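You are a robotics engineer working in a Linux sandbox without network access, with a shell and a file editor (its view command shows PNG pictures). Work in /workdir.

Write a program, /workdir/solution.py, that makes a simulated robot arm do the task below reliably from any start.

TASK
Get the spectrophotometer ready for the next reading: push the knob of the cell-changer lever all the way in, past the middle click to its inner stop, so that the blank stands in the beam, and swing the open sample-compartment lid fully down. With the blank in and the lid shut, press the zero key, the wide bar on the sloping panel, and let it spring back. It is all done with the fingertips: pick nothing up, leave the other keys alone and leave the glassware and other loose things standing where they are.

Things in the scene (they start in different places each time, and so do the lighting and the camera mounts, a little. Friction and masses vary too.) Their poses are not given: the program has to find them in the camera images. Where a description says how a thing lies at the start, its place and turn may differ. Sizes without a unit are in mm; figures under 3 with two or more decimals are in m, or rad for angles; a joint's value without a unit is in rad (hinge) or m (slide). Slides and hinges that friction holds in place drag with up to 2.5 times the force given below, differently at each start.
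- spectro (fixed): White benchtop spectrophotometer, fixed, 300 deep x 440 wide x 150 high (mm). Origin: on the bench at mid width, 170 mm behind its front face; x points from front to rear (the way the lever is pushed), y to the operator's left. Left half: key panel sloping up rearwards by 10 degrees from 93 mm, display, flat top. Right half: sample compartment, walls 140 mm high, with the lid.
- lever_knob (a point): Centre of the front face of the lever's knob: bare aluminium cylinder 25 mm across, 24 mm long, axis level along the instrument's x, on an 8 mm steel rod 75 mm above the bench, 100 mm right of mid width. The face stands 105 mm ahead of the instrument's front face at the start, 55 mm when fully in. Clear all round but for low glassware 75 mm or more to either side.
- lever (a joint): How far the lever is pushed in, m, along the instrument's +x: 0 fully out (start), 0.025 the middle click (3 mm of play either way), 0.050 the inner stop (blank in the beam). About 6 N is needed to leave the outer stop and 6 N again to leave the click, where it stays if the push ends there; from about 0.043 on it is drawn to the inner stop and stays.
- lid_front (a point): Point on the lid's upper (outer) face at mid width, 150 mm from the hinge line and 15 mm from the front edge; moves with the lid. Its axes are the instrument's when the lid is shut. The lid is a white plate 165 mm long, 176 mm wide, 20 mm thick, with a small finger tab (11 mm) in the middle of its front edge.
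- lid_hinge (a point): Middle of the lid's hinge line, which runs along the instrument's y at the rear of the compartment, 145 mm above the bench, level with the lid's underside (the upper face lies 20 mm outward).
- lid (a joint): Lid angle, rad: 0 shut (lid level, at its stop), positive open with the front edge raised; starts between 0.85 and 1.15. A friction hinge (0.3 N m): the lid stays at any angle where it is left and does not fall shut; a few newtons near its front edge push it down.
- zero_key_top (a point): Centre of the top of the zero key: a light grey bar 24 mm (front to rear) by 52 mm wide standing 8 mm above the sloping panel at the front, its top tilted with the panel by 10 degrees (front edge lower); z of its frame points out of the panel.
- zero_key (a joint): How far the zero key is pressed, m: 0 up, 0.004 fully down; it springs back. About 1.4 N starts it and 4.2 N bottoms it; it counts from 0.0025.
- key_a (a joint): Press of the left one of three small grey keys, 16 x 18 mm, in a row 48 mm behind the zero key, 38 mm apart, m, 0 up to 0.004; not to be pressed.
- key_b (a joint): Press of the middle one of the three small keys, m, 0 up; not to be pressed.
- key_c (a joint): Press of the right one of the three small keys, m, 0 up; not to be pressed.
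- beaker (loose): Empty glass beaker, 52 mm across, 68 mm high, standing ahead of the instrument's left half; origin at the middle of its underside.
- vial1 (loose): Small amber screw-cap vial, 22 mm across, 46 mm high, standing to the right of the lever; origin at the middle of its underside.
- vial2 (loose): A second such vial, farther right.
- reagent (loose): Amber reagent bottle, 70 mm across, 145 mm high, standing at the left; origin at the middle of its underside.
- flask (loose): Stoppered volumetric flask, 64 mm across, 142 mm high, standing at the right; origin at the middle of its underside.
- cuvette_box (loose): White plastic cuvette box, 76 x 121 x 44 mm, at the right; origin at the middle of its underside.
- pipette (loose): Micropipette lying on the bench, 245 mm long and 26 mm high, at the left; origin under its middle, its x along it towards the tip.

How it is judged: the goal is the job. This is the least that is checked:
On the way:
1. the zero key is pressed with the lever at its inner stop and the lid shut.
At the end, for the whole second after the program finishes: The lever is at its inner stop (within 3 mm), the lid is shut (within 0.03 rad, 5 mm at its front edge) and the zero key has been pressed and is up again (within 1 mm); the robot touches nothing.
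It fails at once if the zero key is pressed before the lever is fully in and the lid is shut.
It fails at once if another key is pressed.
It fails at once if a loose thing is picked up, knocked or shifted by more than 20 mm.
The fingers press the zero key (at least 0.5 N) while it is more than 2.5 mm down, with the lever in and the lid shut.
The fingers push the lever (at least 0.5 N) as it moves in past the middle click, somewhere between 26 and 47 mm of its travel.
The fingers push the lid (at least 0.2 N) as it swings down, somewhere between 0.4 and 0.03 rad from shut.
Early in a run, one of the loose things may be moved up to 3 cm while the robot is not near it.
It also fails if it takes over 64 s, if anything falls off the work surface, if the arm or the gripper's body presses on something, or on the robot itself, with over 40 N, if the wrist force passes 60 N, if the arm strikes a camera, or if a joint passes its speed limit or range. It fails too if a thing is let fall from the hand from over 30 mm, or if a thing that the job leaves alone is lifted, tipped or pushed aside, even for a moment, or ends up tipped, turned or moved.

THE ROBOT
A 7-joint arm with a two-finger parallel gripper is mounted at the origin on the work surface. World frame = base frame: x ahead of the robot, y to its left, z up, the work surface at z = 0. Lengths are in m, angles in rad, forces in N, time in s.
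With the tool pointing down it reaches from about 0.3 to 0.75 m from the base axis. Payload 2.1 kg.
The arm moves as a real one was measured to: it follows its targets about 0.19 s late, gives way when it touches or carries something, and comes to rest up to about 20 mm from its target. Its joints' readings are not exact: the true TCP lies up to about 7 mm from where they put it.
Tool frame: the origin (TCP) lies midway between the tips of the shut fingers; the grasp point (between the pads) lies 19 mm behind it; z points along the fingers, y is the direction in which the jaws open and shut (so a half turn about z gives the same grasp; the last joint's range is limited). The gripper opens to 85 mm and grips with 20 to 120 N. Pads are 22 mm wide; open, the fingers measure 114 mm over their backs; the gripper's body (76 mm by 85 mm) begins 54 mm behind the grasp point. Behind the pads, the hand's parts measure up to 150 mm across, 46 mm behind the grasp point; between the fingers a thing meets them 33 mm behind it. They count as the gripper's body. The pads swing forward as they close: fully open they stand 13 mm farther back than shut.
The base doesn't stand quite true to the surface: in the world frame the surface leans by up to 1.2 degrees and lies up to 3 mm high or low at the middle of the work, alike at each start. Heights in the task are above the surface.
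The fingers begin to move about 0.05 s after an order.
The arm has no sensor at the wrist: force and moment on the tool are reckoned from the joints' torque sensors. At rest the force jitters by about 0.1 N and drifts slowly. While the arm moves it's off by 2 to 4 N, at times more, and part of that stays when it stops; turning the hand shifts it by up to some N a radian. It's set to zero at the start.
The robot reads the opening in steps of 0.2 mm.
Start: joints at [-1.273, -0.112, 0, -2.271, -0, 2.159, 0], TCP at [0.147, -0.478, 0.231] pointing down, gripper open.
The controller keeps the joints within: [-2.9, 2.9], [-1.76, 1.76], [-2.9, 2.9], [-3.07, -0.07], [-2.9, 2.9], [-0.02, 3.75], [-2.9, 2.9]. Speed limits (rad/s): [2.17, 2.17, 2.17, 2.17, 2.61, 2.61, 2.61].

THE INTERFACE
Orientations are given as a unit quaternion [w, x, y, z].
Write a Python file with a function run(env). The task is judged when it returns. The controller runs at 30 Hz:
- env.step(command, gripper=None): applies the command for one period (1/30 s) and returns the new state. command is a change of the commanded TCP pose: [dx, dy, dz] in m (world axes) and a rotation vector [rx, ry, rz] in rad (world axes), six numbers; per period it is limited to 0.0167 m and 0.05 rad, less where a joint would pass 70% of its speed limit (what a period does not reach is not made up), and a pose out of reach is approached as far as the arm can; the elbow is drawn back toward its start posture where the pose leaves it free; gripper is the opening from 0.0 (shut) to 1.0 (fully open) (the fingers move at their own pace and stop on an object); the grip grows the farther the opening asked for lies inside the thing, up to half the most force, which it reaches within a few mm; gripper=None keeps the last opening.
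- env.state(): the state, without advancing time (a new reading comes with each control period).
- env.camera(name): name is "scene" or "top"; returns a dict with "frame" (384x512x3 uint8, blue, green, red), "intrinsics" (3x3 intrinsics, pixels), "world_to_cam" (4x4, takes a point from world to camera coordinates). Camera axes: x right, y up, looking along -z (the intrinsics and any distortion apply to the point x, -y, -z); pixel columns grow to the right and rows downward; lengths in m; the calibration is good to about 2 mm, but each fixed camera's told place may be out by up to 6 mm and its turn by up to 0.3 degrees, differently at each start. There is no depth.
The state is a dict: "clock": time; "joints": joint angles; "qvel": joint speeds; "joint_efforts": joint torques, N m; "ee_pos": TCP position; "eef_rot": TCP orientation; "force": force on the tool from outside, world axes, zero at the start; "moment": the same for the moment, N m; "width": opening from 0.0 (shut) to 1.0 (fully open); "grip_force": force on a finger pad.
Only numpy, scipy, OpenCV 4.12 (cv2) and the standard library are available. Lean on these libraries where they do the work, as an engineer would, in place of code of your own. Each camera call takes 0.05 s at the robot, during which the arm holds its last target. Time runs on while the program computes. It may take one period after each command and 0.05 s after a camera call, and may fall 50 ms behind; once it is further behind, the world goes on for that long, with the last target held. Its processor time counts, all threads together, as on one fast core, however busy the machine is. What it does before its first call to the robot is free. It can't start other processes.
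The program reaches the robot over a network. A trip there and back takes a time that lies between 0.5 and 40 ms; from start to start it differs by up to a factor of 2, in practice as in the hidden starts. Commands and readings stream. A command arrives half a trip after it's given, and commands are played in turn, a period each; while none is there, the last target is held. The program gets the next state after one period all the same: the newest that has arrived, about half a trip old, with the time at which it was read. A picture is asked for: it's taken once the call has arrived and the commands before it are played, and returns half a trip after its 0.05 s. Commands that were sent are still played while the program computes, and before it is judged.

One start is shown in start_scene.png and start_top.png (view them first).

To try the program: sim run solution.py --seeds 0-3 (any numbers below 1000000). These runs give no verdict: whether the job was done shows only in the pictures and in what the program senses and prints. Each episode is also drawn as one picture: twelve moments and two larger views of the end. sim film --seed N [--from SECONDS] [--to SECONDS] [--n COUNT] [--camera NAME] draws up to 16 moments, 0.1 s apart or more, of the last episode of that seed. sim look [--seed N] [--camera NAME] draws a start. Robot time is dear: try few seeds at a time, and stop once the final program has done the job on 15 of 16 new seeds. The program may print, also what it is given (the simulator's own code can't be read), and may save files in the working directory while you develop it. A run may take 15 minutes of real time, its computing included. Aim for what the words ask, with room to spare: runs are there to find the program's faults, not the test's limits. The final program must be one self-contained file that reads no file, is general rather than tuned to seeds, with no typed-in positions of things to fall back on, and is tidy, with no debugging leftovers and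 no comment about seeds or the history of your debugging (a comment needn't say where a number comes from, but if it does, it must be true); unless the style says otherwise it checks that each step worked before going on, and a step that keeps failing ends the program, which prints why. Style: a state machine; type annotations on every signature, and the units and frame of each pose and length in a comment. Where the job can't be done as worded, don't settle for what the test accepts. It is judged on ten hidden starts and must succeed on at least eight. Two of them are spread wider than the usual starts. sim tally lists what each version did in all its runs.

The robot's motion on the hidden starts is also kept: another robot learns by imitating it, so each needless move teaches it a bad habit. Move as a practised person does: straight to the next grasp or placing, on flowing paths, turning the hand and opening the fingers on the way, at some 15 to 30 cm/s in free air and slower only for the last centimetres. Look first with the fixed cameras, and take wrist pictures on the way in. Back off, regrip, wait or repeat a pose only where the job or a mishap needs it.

View /workdir/start_scene.png

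View /workdir/start_top.png

```bash
cd /workdir; ls -la; sim --help; sim run --help; sim look --help; sim film --help; nproc; python3 -c "import sys,numpy,scipy,cv2;print(sys.version,numpy.__version__,scipy.__version__,cv2.__version__)"
```

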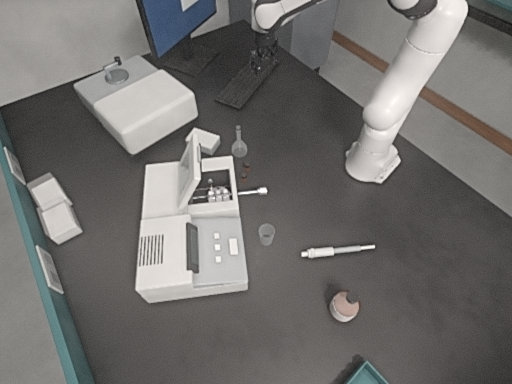

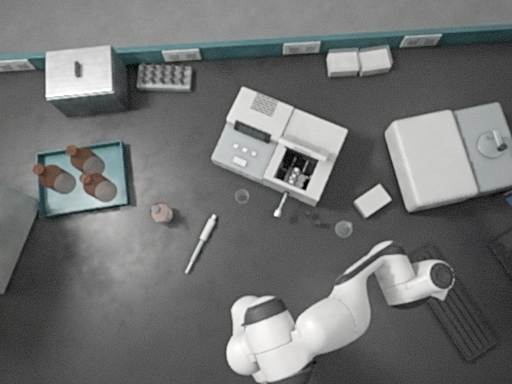

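```text
total 572
drwxr-xr-x  3 agent agent   4096 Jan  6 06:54 .
drwxr-xr-x 23 root  root    4096 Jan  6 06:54 ..
drwxr-xr-x  2 agent agent   4096 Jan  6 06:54 pics
-rw-r--r--  1 agent agent 274193 Jan  1  1970 start_scene.png
-rw-r--r--  1 agent agent 295412 Jan  1  1970 start_top.png
usage: sim [-h] {run,look,film,tally} ...

positional arguments:
  {run,look,film,tally}

options:
  -h, --help            show this help message and exit
usage: sim run [-h] [--seeds SEEDS] [--film] program

positional arguments:
  program

options:
  -h, --help     show this help message and exit
  --seeds SEEDS
  --film
usage: sim look [-h] [--seed SEED] [--camera CAMERA]

options:
  -h, --help       show this help message and exit
  --seed SEED
  --camera CAMERA
usage: sim film [-h] [--seed SEED] [--from START] [--to STOP] [--n N]
                [--camera CAMERA]

options:
  -h, --help       show this help message and exit
  --seed SEED
  --from START
  --to STOP
  --n N
  --camera CAMERA
4
3.13.15 (main, Aug  5 2026, 12:25:43) [GCC 15.3.0] 2.3.5 1.16.1 4.12.0
```

```bash
cd /workdir; mkdir -p data; sim look --seed 1; sim look --seed 2 --camera top; ls pics; sim tally; which sim; python3 -c "import matplotlib" ; pip list 2>/dev/null
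```

```text
picture: /workdir/pics/look_1.png
picture: /workdir/pics/look_2.png
look_1.png
look_2.png
no runs yet
/bin/sim
Traceback (most recent call last):
  File "<string>", line 1, in <module>
    import matplotlib
ModuleNotFoundError: No module named 'matplotlib'
```

View /workdir/pics/look_1.png

View /workdir/pics/look_2.png

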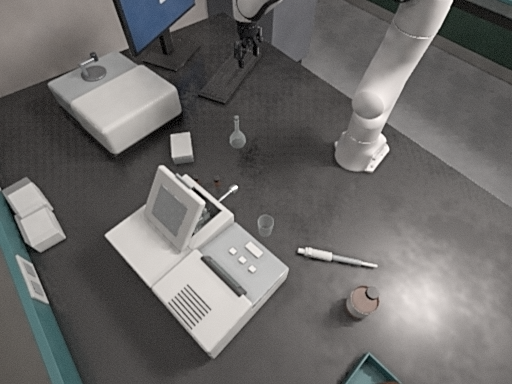

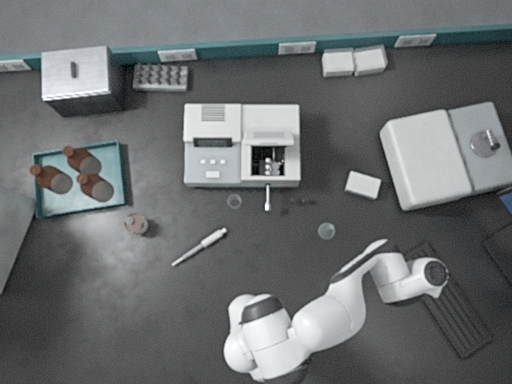

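```bash
cd /workdir; cat > cap.py <<'E'
import numpy as np, pickle, os, glob
def run(env):
    d={'state':env.state()}
    for n in ('scene','top'):
        d[n]=[env.camera(n) for _ in range(3)]
    k=len(glob.glob('/workdir/data/cap_*.pkl'))
    import time
    fn='/workdir/data/cap_%d.pkl'%(time.time()*1000)
    pickle.dump(d,open(fn,'wb'))
    np.set_printoptions(precision=4,suppress=True)
    print(fn); print(d['state'])
    for n in ('scene','top'):
        print({k:v for k,v in d[n][0].items() if k!='frame'})
E
time sim run cap.py --seeds 0-3; ls data pics
```

```text
seed 0: ran (1.73 s)
  peaks (forces smoothed over 0.04 s; joint_speed as a share of its limit): {'wrist_N': 0.06, 'joint_speed': 0.0}
  printed:
    /workdir/data/cap_1799218492956.pkl
    {'clock': 0.0, 'joints': array([-1.273 , -0.109 ,  0.    , -2.2773, -0.    ,  2.159 ,  0.    ]), 'qvel': array([-0.0022, -0.0012, -0.0015,  0.0003,  0.0009,  0.0031,  0.0006]), 'joint_efforts': array([ -0.2883, -27.3636,  -0.4128,  23.4577,   0.5683,   2.7503,
             0.013 ]), 'ee_pos': array([ 0.1458, -0.475 ,  0.227 ]), 'eef_rot': array([-0.0028,  0.8042, -0.5944, -0.0038]), 'force': array([0., 0., 0.]), 'moment': array([-0.0015, -0.001 , -0.0023]), 'grip_force': 0.0, 'width': 1.001030444964871}
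    {'intrinsics': array([[309.5505,   0.    , 252.2503],
           [  0.    , 309.5505, 191.0682],
           [  0.    ,   0.    ,   1.    ]]), 'world_to_cam': array([[-0.8056,  0.5924, -0.0086,  0.4094],
           [-0.4963, -0.6668,  0.556 ,  0.1144],
           [ 0.3236,  0.4522,  0.8311, -1.247 ],
           [ 0.    ,  0.    ,  0.    ,  1.    ]])}
    {'intrinsics': array([[442.9845,   0.    , 260.7894],
           [  0.    , 442.9845, 190.0103],
           [  0.    ,   0.    ,   1.    ]]), 'world_to_cam': array([[-0.0201, -0.9998,  0.0056, -0.0456],
           [ 0.9733, -0.0183,  0.2287, -0.5222],
           [-0.2285,  0.01  ,  0.9735, -1.6407],
           [ 0.    ,  0.    ,  0.    ,  1.    ]])}
seed 1: ran (1.69 s)
  peaks (forces smoothed over 0.04 s; joint_speed as a share of its limit): {'wrist_N': 0.06, 'joint_speed': 0.0}
  printed:
    /workdir/data/cap_1799218492372.pkl
    {'clock': 0.0, 'joints': array([-1.273 , -0.109 ,  0.    , -2.2773,  0.    ,  2.159 , -0.    ]), 'qvel': array([-0.0019, -0.0004,  0.0029,  0.0023,  0.0012,  0.0014,  0.0013]), 'joint_efforts': array([ -0.2874, -27.3565,  -0.4094,  23.4661,   0.5747,   2.753 ,
             0.0129]), 'ee_pos': array([ 0.1458, -0.475 ,  0.227 ]), 'eef_rot': array([-0.0028,  0.8042, -0.5944, -0.0038]), 'force': array([0., 0., 0.]), 'moment': array([ 0.0022, -0.0051,  0.0015]), 'grip_force': 0.0, 'width': 1.001030444964871}
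    {'intrinsics': array([[309.5505,   0.    , 252.2503],
           [  0.    , 309.5505, 191.0682],
           [  0.    ,   0.    ,   1.    ]]), 'world_to_cam': array([[-0.7808,  0.6246, -0.0115,  0.3956],
           [-0.5252, -0.6463,  0.5536,  0.1403],
           [ 0.3384,  0.4383,  0.8327, -1.2145],
           [ 0.    ,  0.    ,  0.    ,  1.    ]])}
    {'intrinsics': array([[442.9845,   0.    , 260.7894],
           [  0.    , 442.9845, 190.0103],
           [  0.    ,   0.    ,   1.    ]]), 'world_to_cam': array([[-0.0342, -0.9994, -0.0021, -0.0204],
           [ 0.9717, -0.0337,  0.2339, -0.5187],
           [-0.2338,  0.006 ,  0.9723, -1.6624],
           [ 0.    ,  0.    ,  0.    ,  1.    ]])}
seed 2: ran (1.73 s)
  peaks (forces smoothed over 0.04 s; joint_speed as a share of its limit): {'wrist_N': 0.06, 'joint_speed': 0.0}
  printed:
    /workdir/data/cap_1799218492109.pkl
    {'clock': 0.0, 'joints': array([-1.273 , -0.109 ,  0.    , -2.2773, -0.    ,  2.159 ,  0.    ]), 'qvel': array([ 0.0015,  0.0005,  0.0018, -0.0014,  0.0009,  0.0002,  0.0006]), 'joint_efforts': array([ -0.2884, -27.363 ,  -0.42  ,  23.4576,   0.5703,   2.7508,
             0.0053]), 'ee_pos': array([ 0.1458, -0.475 ,  0.227 ]), 'eef_rot': array([-0.0028,  0.8042, -0.5944, -0.0038]), 'force': array([0., 0., 0.]), 'moment': array([ 0.0006,  0.0029, -0.0016]), 'grip_force': 0.0, 'width': 1.001030444964871}
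    {'intrinsics': array([[309.5505,   0.    , 252.2503],
           [  0.    , 309.5505, 191.0682],
           [  0.    ,   0.    ,   1.    ]]), 'world_to_cam': array([[-0.7964,  0.604 , -0.0303,  0.4302],
           [-0.5094, -0.643 ,  0.5719,  0.1217],
           [ 0.3259,  0.4709,  0.8198, -1.2429],
           [ 0.    ,  0.    ,  0.    ,  1.    ]])}
    {'intrinsics': array([[442.9845,   0.    , 260.7894],
           [  0.    , 442.9845, 190.0103],
           [  0.    ,   0.    ,   1.    ]]), 'world_to_cam': array([[-0.0701, -0.9975,  0.0097, -0.019 ],
           [ 0.9702, -0.0659,  0.233 , -0.529 ],
           [-0.2318,  0.0257,  0.9724, -1.6654],
           [ 0.    ,  0.    ,  0.    ,  1.    ]])}
seed 3: ran (1.67 s)
  peaks (forces smoothed over 0.04 s; joint_speed as a share of its limit): {'wrist_N': 0.06, 'joint_speed': 0.0}
  printed:
    /workdir/data/cap_1799218492932.pkl
    {'clock': 0.0, 'joints': array([-1.273 , -0.109 ,  0.    , -2.2773,  0.    ,  2.159 ,  0.    ]), 'qvel': array([ 0.0003,  0.001 , -0.0001, -0.0009, -0.0002, -0.0018,  0.0003]), 'joint_efforts': array([ -0.2812, -27.36  ,  -0.4163,  23.4511,   0.5701,   2.7549,
             0.0143]), 'ee_pos': array([ 0.1458, -0.475 ,  0.227 ]), 'eef_rot': array([-0.0028,  0.8042, -0.5944, -0.0038]), 'force': array([0., 0., 0.]), 'moment': array([-0.0015, -0.0021, -0.0032]), 'grip_force': 0.0, 'width': 1.001030444964871}
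    {'intrinsics': array([[309.5505,   0.    , 252.2503],
           [  0.    , 309.5505, 191.0682],
           [  0.    ,   0.    ,   1.    ]]), 'world_to_cam': array([[-0.7937,  0.608 , -0.0217,  0.4268],
           [-0.5124, -0.6488,  0.5625,  0.1243],
           [ 0.3279,  0.4576,  0.8265, -1.2395],
           [ 0.    ,  0.    ,  0.    ,  1.    ]])}
    {'intrinsics': array([[442.9845,   0.    , 260.7894],
           [  0.    , 442.9845, 190.0103],
           [  0.    ,   0.    ,   1.    ]]), 'world_to_cam': array([[ 0.023 , -0.9997,  0.0064, -0.0421],
           [ 0.9776,  0.0238,  0.2092, -0.5001],
           [-0.2093,  0.0014,  0.9778, -1.6764],
           [ 0.    ,  0.    ,  0.    ,  1.    ]])}
4 run
data:
cap_1799218492109.pkl
cap_1799218492372.pkl
cap_1799218492932.pkl
cap_1799218492956.pkl

pics:
look_1.png
look_2.png

real	0m6.818s
user	0m0.029s
sys	0m0.007s
```

```bash
cd /workdir; mv data/cap_1799218492956.pkl data/s0.pkl; mv data/cap_1799218492372.pkl data/s1.pkl; mv data/cap_1799218492109.pkl data/s2.pkl; mv data/cap_1799218492932.pkl data/s3.pkl
cat > v.py <<'E'
import pickle,cv2,numpy as np
def proj(c,P):
    p=(c['world_to_cam']@np.r_[P,1])[:3]*[1,-1,-1]; u=c['intrinsics']@p; return u[:2]/u[2]
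for s in range(4):
    d=pickle.load(open(f'data/s{s}.pkl','rb'))
    out=[]
    for n,h in (('scene',115),('top',90)):
        c=d[n][0]; print(n,np.linalg.inv(c['world_to_cam'])[:3,3])
        im=np.mean([x['frame'] for x in d[n]],0).astype(np.uint8)
        print(np.std(d[n][0]['frame'].astype(float)-d[n][1]['frame'])/1.414)
        u=proj(c,[0.68,-0.08,0.08]).astype(int)
        out.append(cv2.resize(im[u[1]-h:u[1]+h,u[0]-h:u[0]+h],(900,900),interpolation=cv2.INTER_CUBIC))
    cv2.imwrite(f'pics/z{s}.png',np.hstack(out))
E
python3 v.py
```

View /workdir/pics/z0.png

View /workdir/pics/z1.png

View /workdir/pics/z2.png

View /workdir/pics/z3.png

```text
scene [0.7901528  0.39764916 0.97639011]
2.4171840340699595
top [ 0.13238249 -0.03870895  1.71685664]
3.225339251242221
scene [0.79348673 0.37592471 0.93823394]
2.5650758769023208
top [ 0.11458138 -0.02796677  1.73758014]
3.2491061284190708
scene [0.80966054 0.40369145 0.96238398]
2.515426428376436
top [ 0.12593561 -0.01096826  1.74291261]
3.2940973499277866
scene [0.80886556 0.38826153 0.9637731 ]
2.6224399783517054
top [ 0.13895021 -0.02775782  1.74414325]
3.5012993821354166
```

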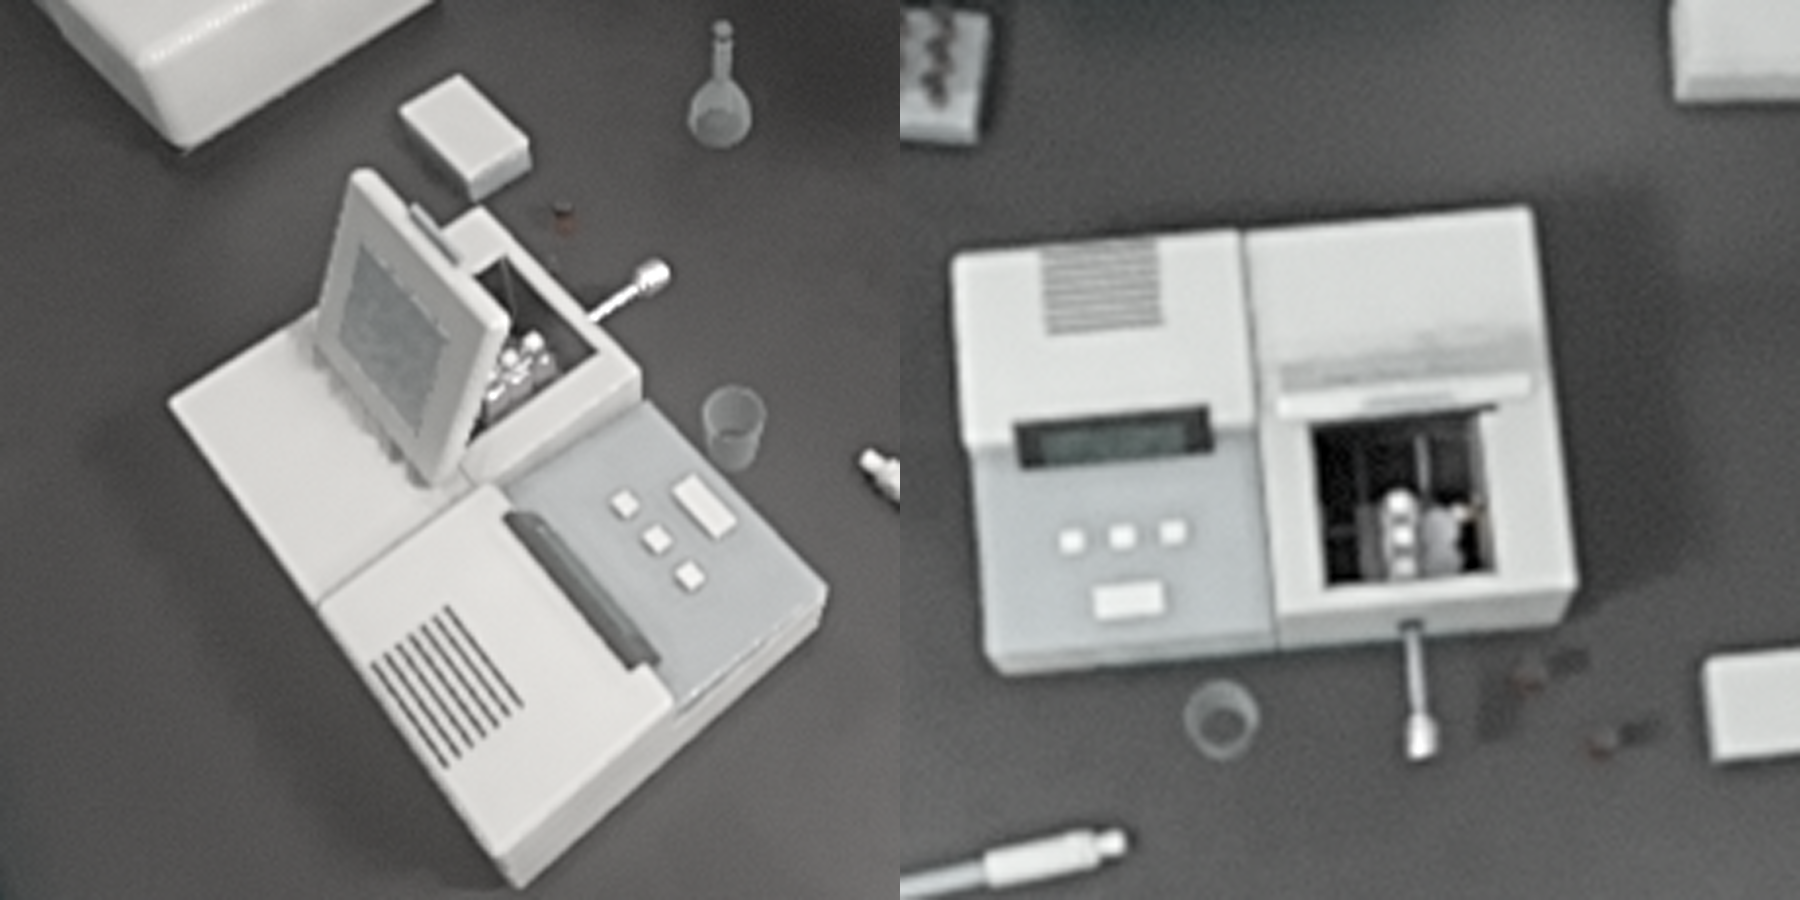

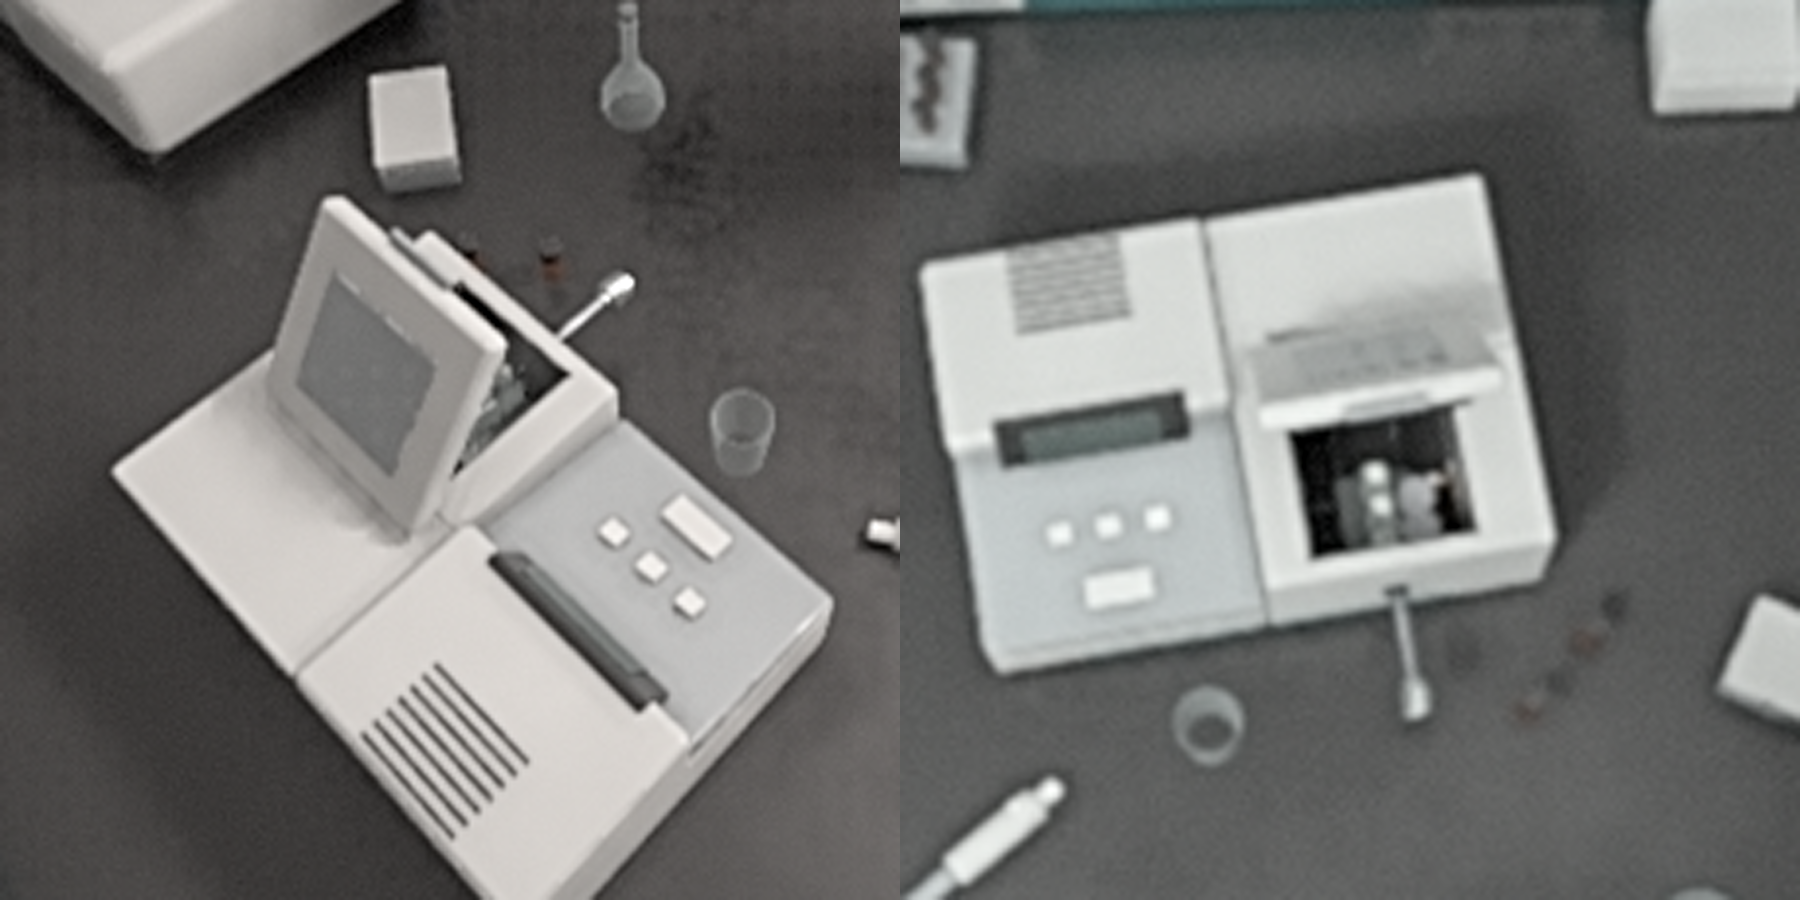

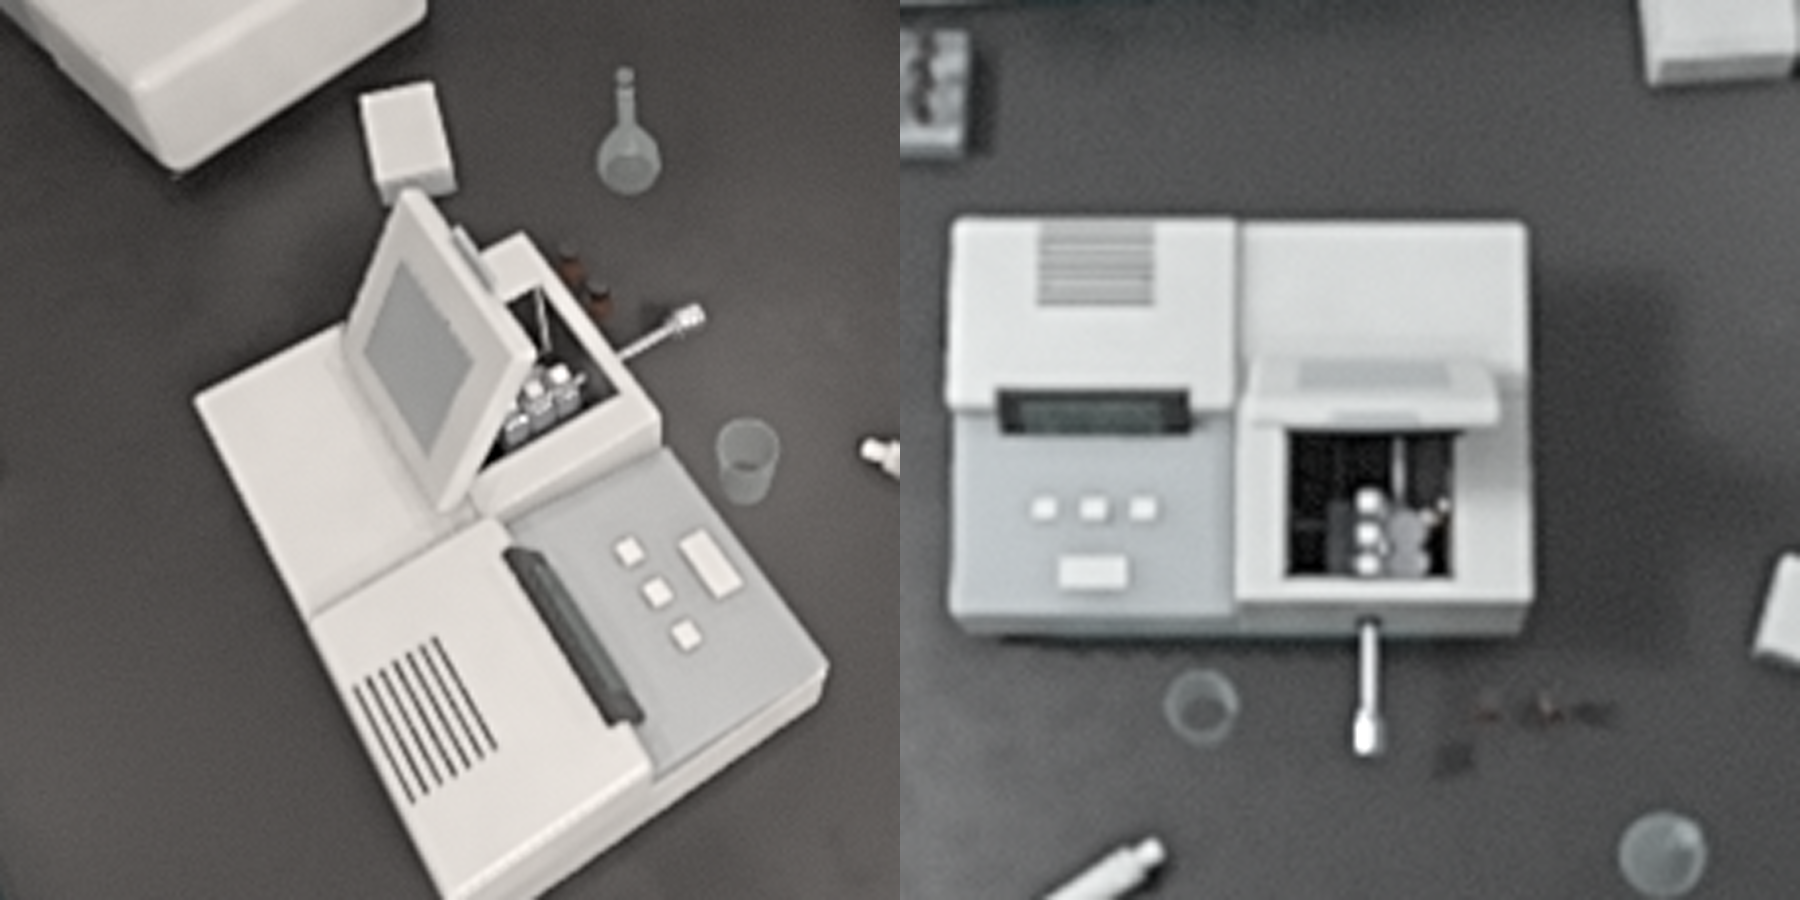

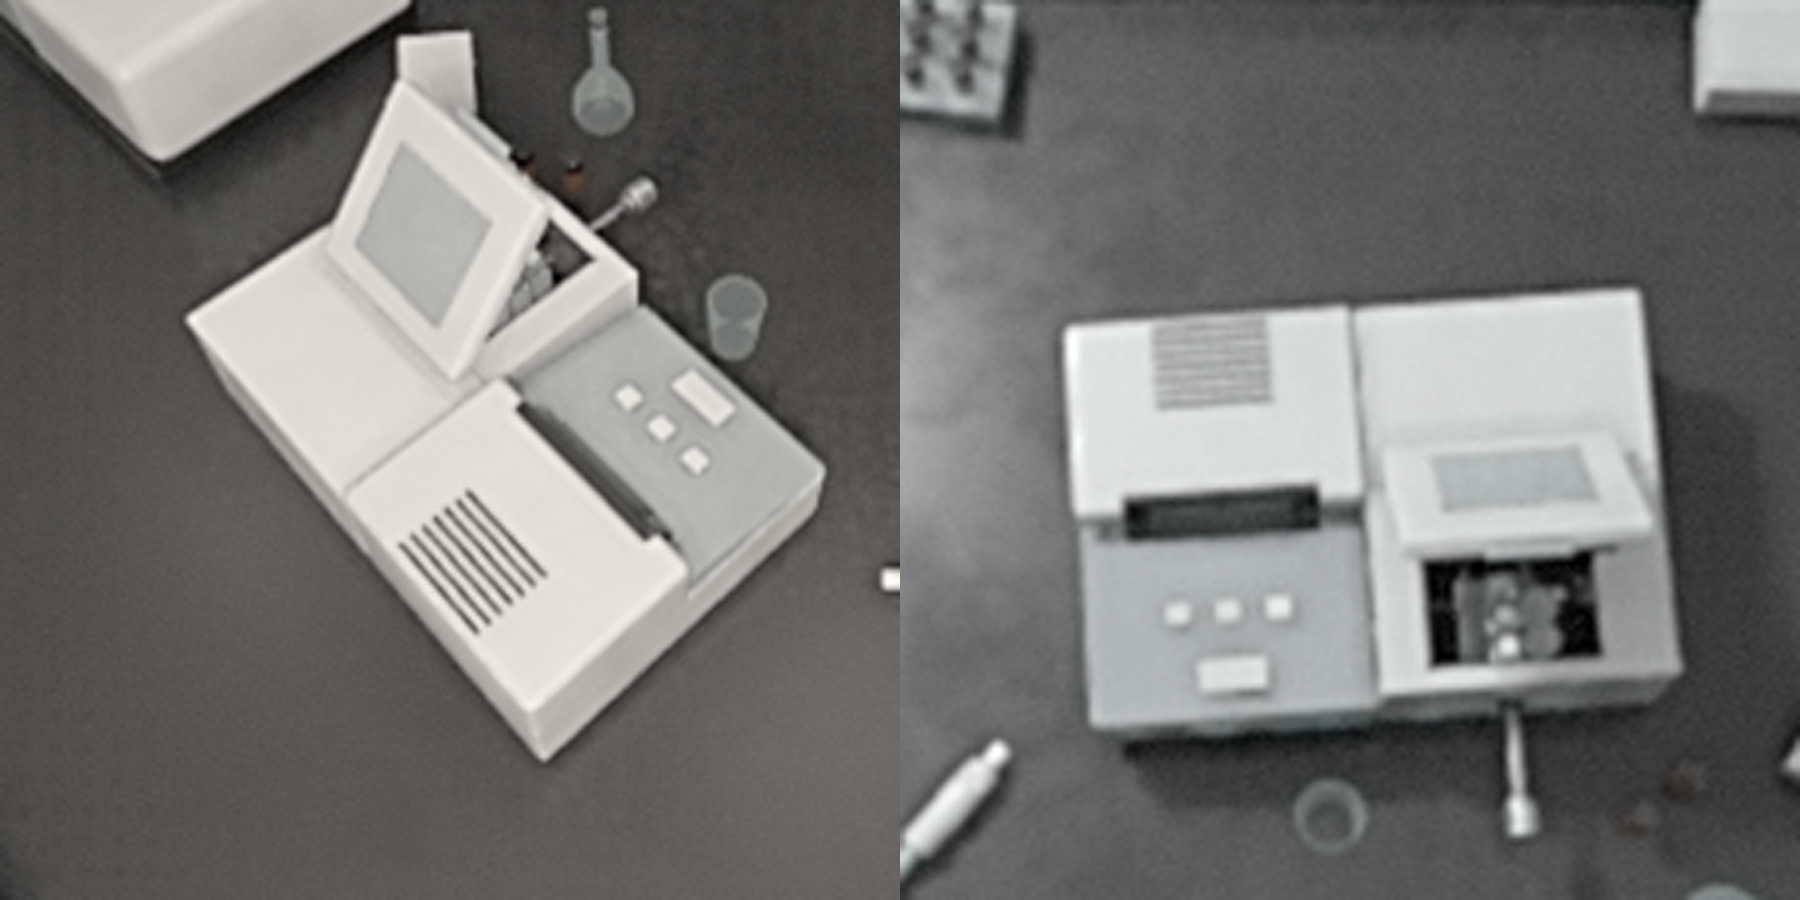

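```bash
cd /workdir; cat > cap.py <<'E'
import numpy as np, pickle, os, time
def run(env):
    d={'state':env.state()}
    for n in ('scene','top'):
        d[n]=[env.camera(n) for _ in range(1)]
    fn='/workdir/data/cap_%d.pkl'%(d['top'][0]['frame'].astype(int).sum())
    pickle.dump(d,open(fn,'wb'))
    print(fn)
E
sim run cap.py --seeds 4-19 > cap.log; python3 - <<'E'
import re,os
t=open('cap.log').read()
for s,f in re.findall(r'seed (\d+):.*?(/workdir/data/cap_\d+.pkl)',t,re.S): os.rename(f,f'data/s{s}.pkl')
import pickle,cv2,numpy as np
ims=[pickle.load(open(f'data/s{s}.pkl','rb'))['top'][0]['frame'][50:300,120:440] for s in range(20)]
cv2.imwrite('pics/all.png',np.vstack([np.hstack(ims[i:i+5]) for i in range(0,20,5)]))
ims=[pickle.load(open(f'data/s{s}.pkl','rb'))['scene'][0]['frame'][90:384,60:380] for s in range(20)]
cv2.imwrite('pics/alls.png',np.vstack([np.hstack(ims[i:i+5]) for i in range(0,20,5)]))
E
```

View /workdir/pics/all.png

View /workdir/pics/alls.png

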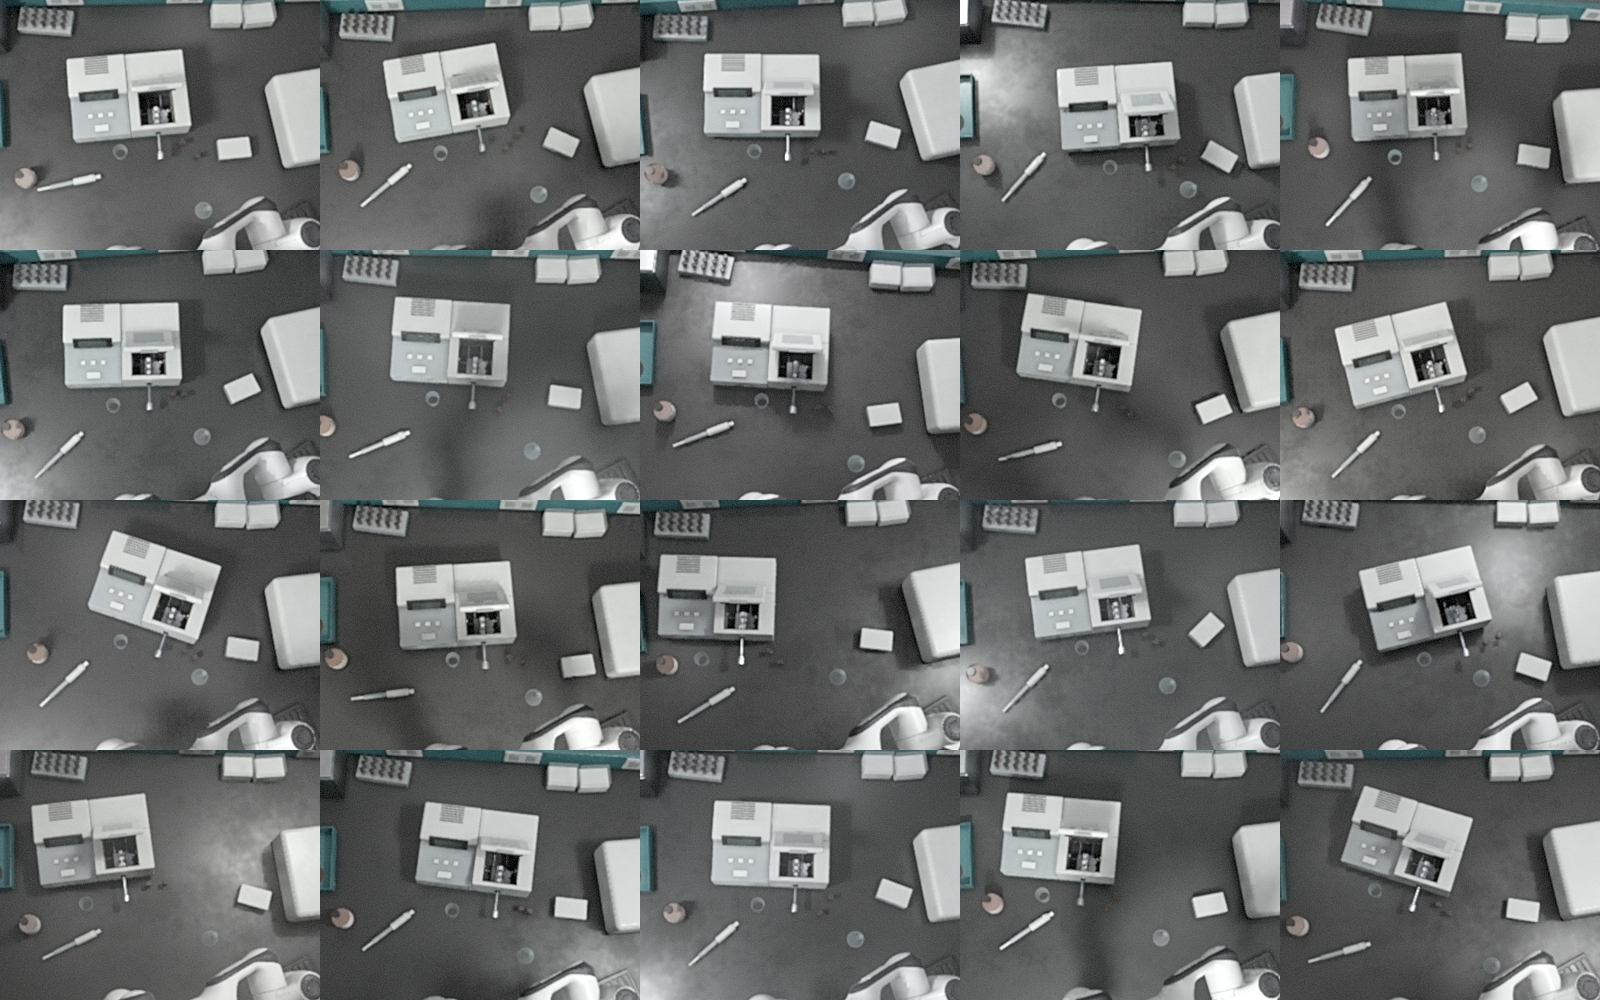

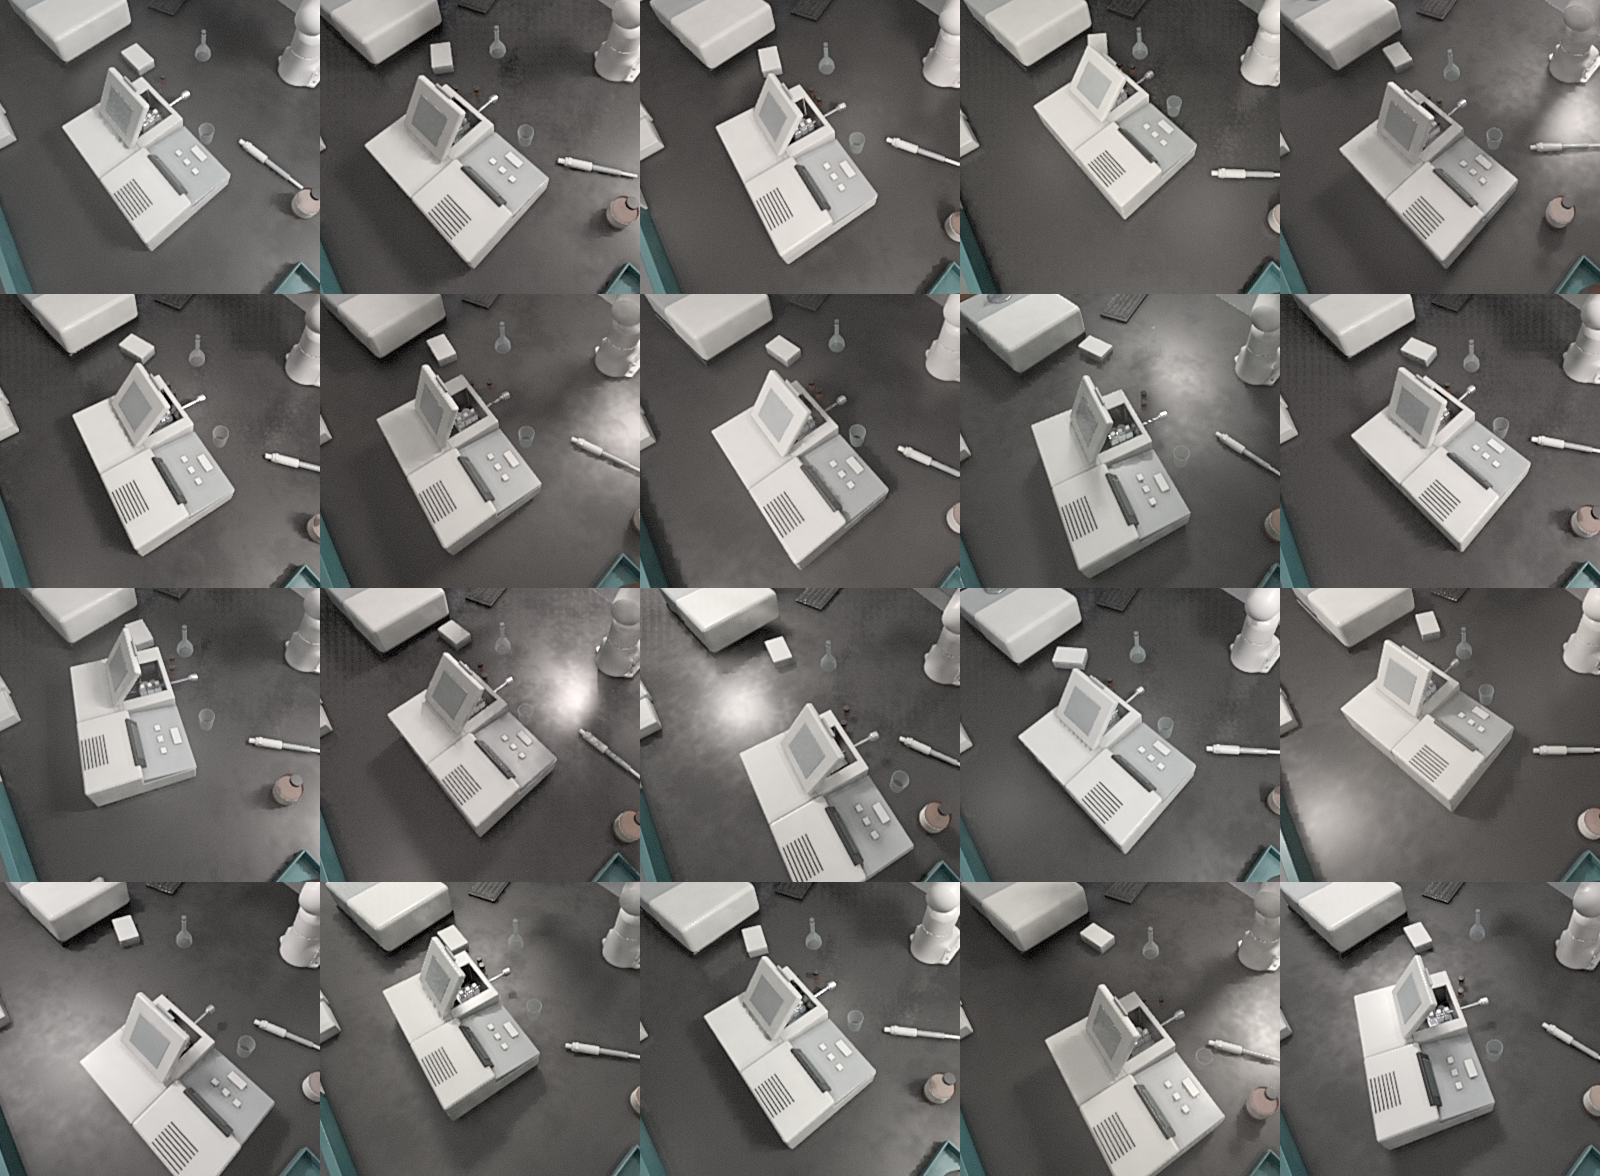

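```bash
cd /workdir; cat > ba.py <<'E'
import pickle,cv2,numpy as np
from scipy.optimize import least_squares
from scipy.spatial.transform import Rotation as R
np.set_printoptions(precision=4,suppress=True)
def proj(c,P,dw=np.zeros(3),dt=np.zeros(3)):
    p=(c['world_to_cam']@np.r_[P+dt,1])[:3]*[1,-1,-1]; p=R.from_rotvec(dw).apply(p); u=c['intrinsics']@p; return u[:2]/u[2]
obs={
0:dict(scene=dict(RR=(168,403),zero=(704,506),ka=(690,576),kb=(657,539),kc=(625,504),FL=(828,588),RL=(500,858),FM=(640,370),oFL=(599,351),oFR=(505,257),v1=(449,605),v2=(522,706),knob=(653,273),FR=(481,205),dR=(503,516),dL=(630,671)),
       top=dict(RL=(951,256),RR=(1531,206),FR=(1579,586),FL=(986,655),zero=(1129,599),ka=(1072,541),kb=(1122,536),kc=(1173,532),oFL=(1325,587),oFR=(1494,572),v2=(1048,335),v1=(1164,325),knob=(1421,737),dL=(1013,423),dR=(1210,406),dFL=(1019,469),dFR=(1214,452))),
1:dict(scene=dict(RR=(110,470),zero=(697,526),ka=(690,602),kb=(652,567),kc=(614,532),FL=(833,600),FM=(617,388),oFL=(570,375),v1=(438,662),v2=(529,762),knob=(618,288),FR=(431,230),dR=(488,560),dL=(641,712)),
       top=dict(RL=(919,267),RR=(1481,173),FR=(1558,541),FL=(982,648),zero=(1119,587),ka=(1060,533),kb=(1109,526),kc=(1158,517),oFL=(1311,560),oFR=(1476,532),v2=(1017,335),v1=(1132,317),knob=(1415,698),dL=(994,422),dR=(1184,391),dFL=(1003,467),dFR=(1190,436))),
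2:dict(scene=dict(RR=(193,398),zero=(712,564),ka=(686,635),kb=(657,591),kc=(629,551),FL=(829,665),FM=(661,415),oFL=(619,396),oFR=(540,285),v1=(437,636),v2=(497,750),knob=(689,319),FR=(524,231),dR=(503,553),dL=(610,726)),
       top=dict(RL=(951,218),RR=(1526,223),FR=(1534,599),FL=(950,612),zero=(1093,573),ka=(1044,508),kb=(1094,508),kc=(1143,508),oFL=(1286,577),oFR=(1453,578),v2=(1039,305),v1=(1155,306),knob=(1367,732),dL=(997,388),dR=(1191,389),dFL=(999,434),dFR=(1191,435))),
3:dict(scene=dict(RR=(186,318),zero=(703,397),ka=(695,460),kb=(662,428),kc=(628,397),FL=(826,468),RL=(541,712),FM=(637,272),oFL=(595,258),v1=(472,490),v2=(546,576),knob=(640,193),dR=(516,407),dL=(646,542)),
       top=dict(RL=(1063,326),RR=(1640,289),FR=(1682,670),FL=(1090,724),zero=(1233,674),ka=(1178,613),kb=(1228,610),kc=(1279,607),oFL=(1430,668),oFR=(1603,657),v2=(1158,410),v1=(1274,402),knob=(1521,815),dL=(1123,497),dR=(1317,485),dFL=(1126,541),dFR=(1320,529))),
}
known=dict(RR=(.13,-.22,.14),RL=(.13,.22,.15),FR=(-.17,-.22,.14),FL=(-.17,.22,.093),knob=(-.263,-.1,.075))
names=sorted({k for o in obs.values() for c in o.values() for k in c})
D={s:pickle.load(open(f'data/s{s}.pkl','rb')) for s in obs}
O=[]
for s in obs:
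    for ci,(n,h) in enumerate((('scene',115),('top',90))):
        c=D[s][n][0]; u=proj(c,np.array([0.68,-0.08,0.08])).astype(int)
        for k,p in obs[s][n].items():
            p=np.array(p,float)-[900*ci,0]
            O.append((s,ci,c,k,(p+.5)*2*h/900-.5+u-h))
def un(x):
    return x[:12].reshape(4,3),x[12:15],x[15:63].reshape(4,2,6),dict(zip(names,x[63:].reshape(-1,3)))
def f(x):
    ps,tb,ce,P=un(x); r=[]
    for s,ci,c,k,u in O:
        W=R.from_rotvec([tb[0],tb[1],0]).apply(R.from_euler('z',ps[s,2]).apply(P[k])+[ps[s,0]-.6,ps[s,1],0])+[.6,0,tb[2]]
        r+=list((proj(c,W,ce[s,ci,:3],ce[s,ci,3:])-u)/.4)
    r+=list((ce/([.002]*3+[.0025]*3)).ravel())+list(tb/[.015,.015,.003])
    for k in names: r+=list((P[k]-known[k])/.001) if k in known else list((P[k]-[0,0,.13])/[1,1,.05])
    return np.array(r)
x0=np.r_[[.68,-.05,0]*4,np.zeros(51),np.array([known.get(k,(0,0,.12)) for k in names]).ravel()]
s=least_squares(f,x0); ps,tb,ce,P=un(s.x); print(ps,tb,ce,sep='\n'); print(np.sqrt(np.mean(s.fun[:2*len(O)]**2))*.4)
for k in P: print(k,P[k])
E
python3 ba.py
```

```text
[[ 0.7024 -0.0091  0.0786]
 [ 0.7288  0.0096  0.1421]
 [ 0.715   0.0072 -0.0678]
 [ 0.643  -0.0815  0.1022]]
[ 0.0027 -0.0029  0.0011]
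[[[ 0.0022  0.002  -0.0007 -0.0025 -0.0008  0.0021]
  [ 0.003  -0.0008  0.0001  0.0025  0.0008  0.0016]]

 [[-0.0001 -0.001  -0.      0.0008 -0.0028 -0.0022]
  [-0.001  -0.0029 -0.0002 -0.0008  0.0028 -0.0006]]

 [[-0.0011  0.0019 -0.     -0.0028  0.0004 -0.0031]
  [ 0.0038 -0.0001 -0.0001  0.0028 -0.0004  0.0026]]

 [[ 0.0004 -0.0011 -0.0001 -0.0008  0.0014 -0.0011]
  [ 0.0012  0.0017  0.0012  0.0008 -0.0014  0.0016]]]
0.2376011796701002
FL [-0.1688  0.2197  0.0933]
FM [-0.1697 -0.0005  0.1367]
FR [-0.171  -0.2207  0.1391]
RL [0.1281 0.2213 0.1495]
RR [ 0.1306 -0.2216  0.1403]
dFL [-0.0347  0.1838  0.1184]
dFR [-0.037   0.0368  0.1229]
dL [-0.0083  0.1831  0.1462]
dR [-0.0097  0.0361  0.1496]
ka [-0.0921  0.1486  0.1109]
kb [-0.0926  0.1105  0.1117]
kc [-0.0926  0.0722  0.112 ]
knob [-0.2619 -0.0988  0.0759]
oFL [-0.1538 -0.0357  0.1361]
oFR [-0.1545 -0.1625  0.1367]
v1 [0.0584 0.0645 0.147 ]
v2 [0.0607 0.1529 0.1425]
zero [-0.1401  0.1106  0.1023]
```

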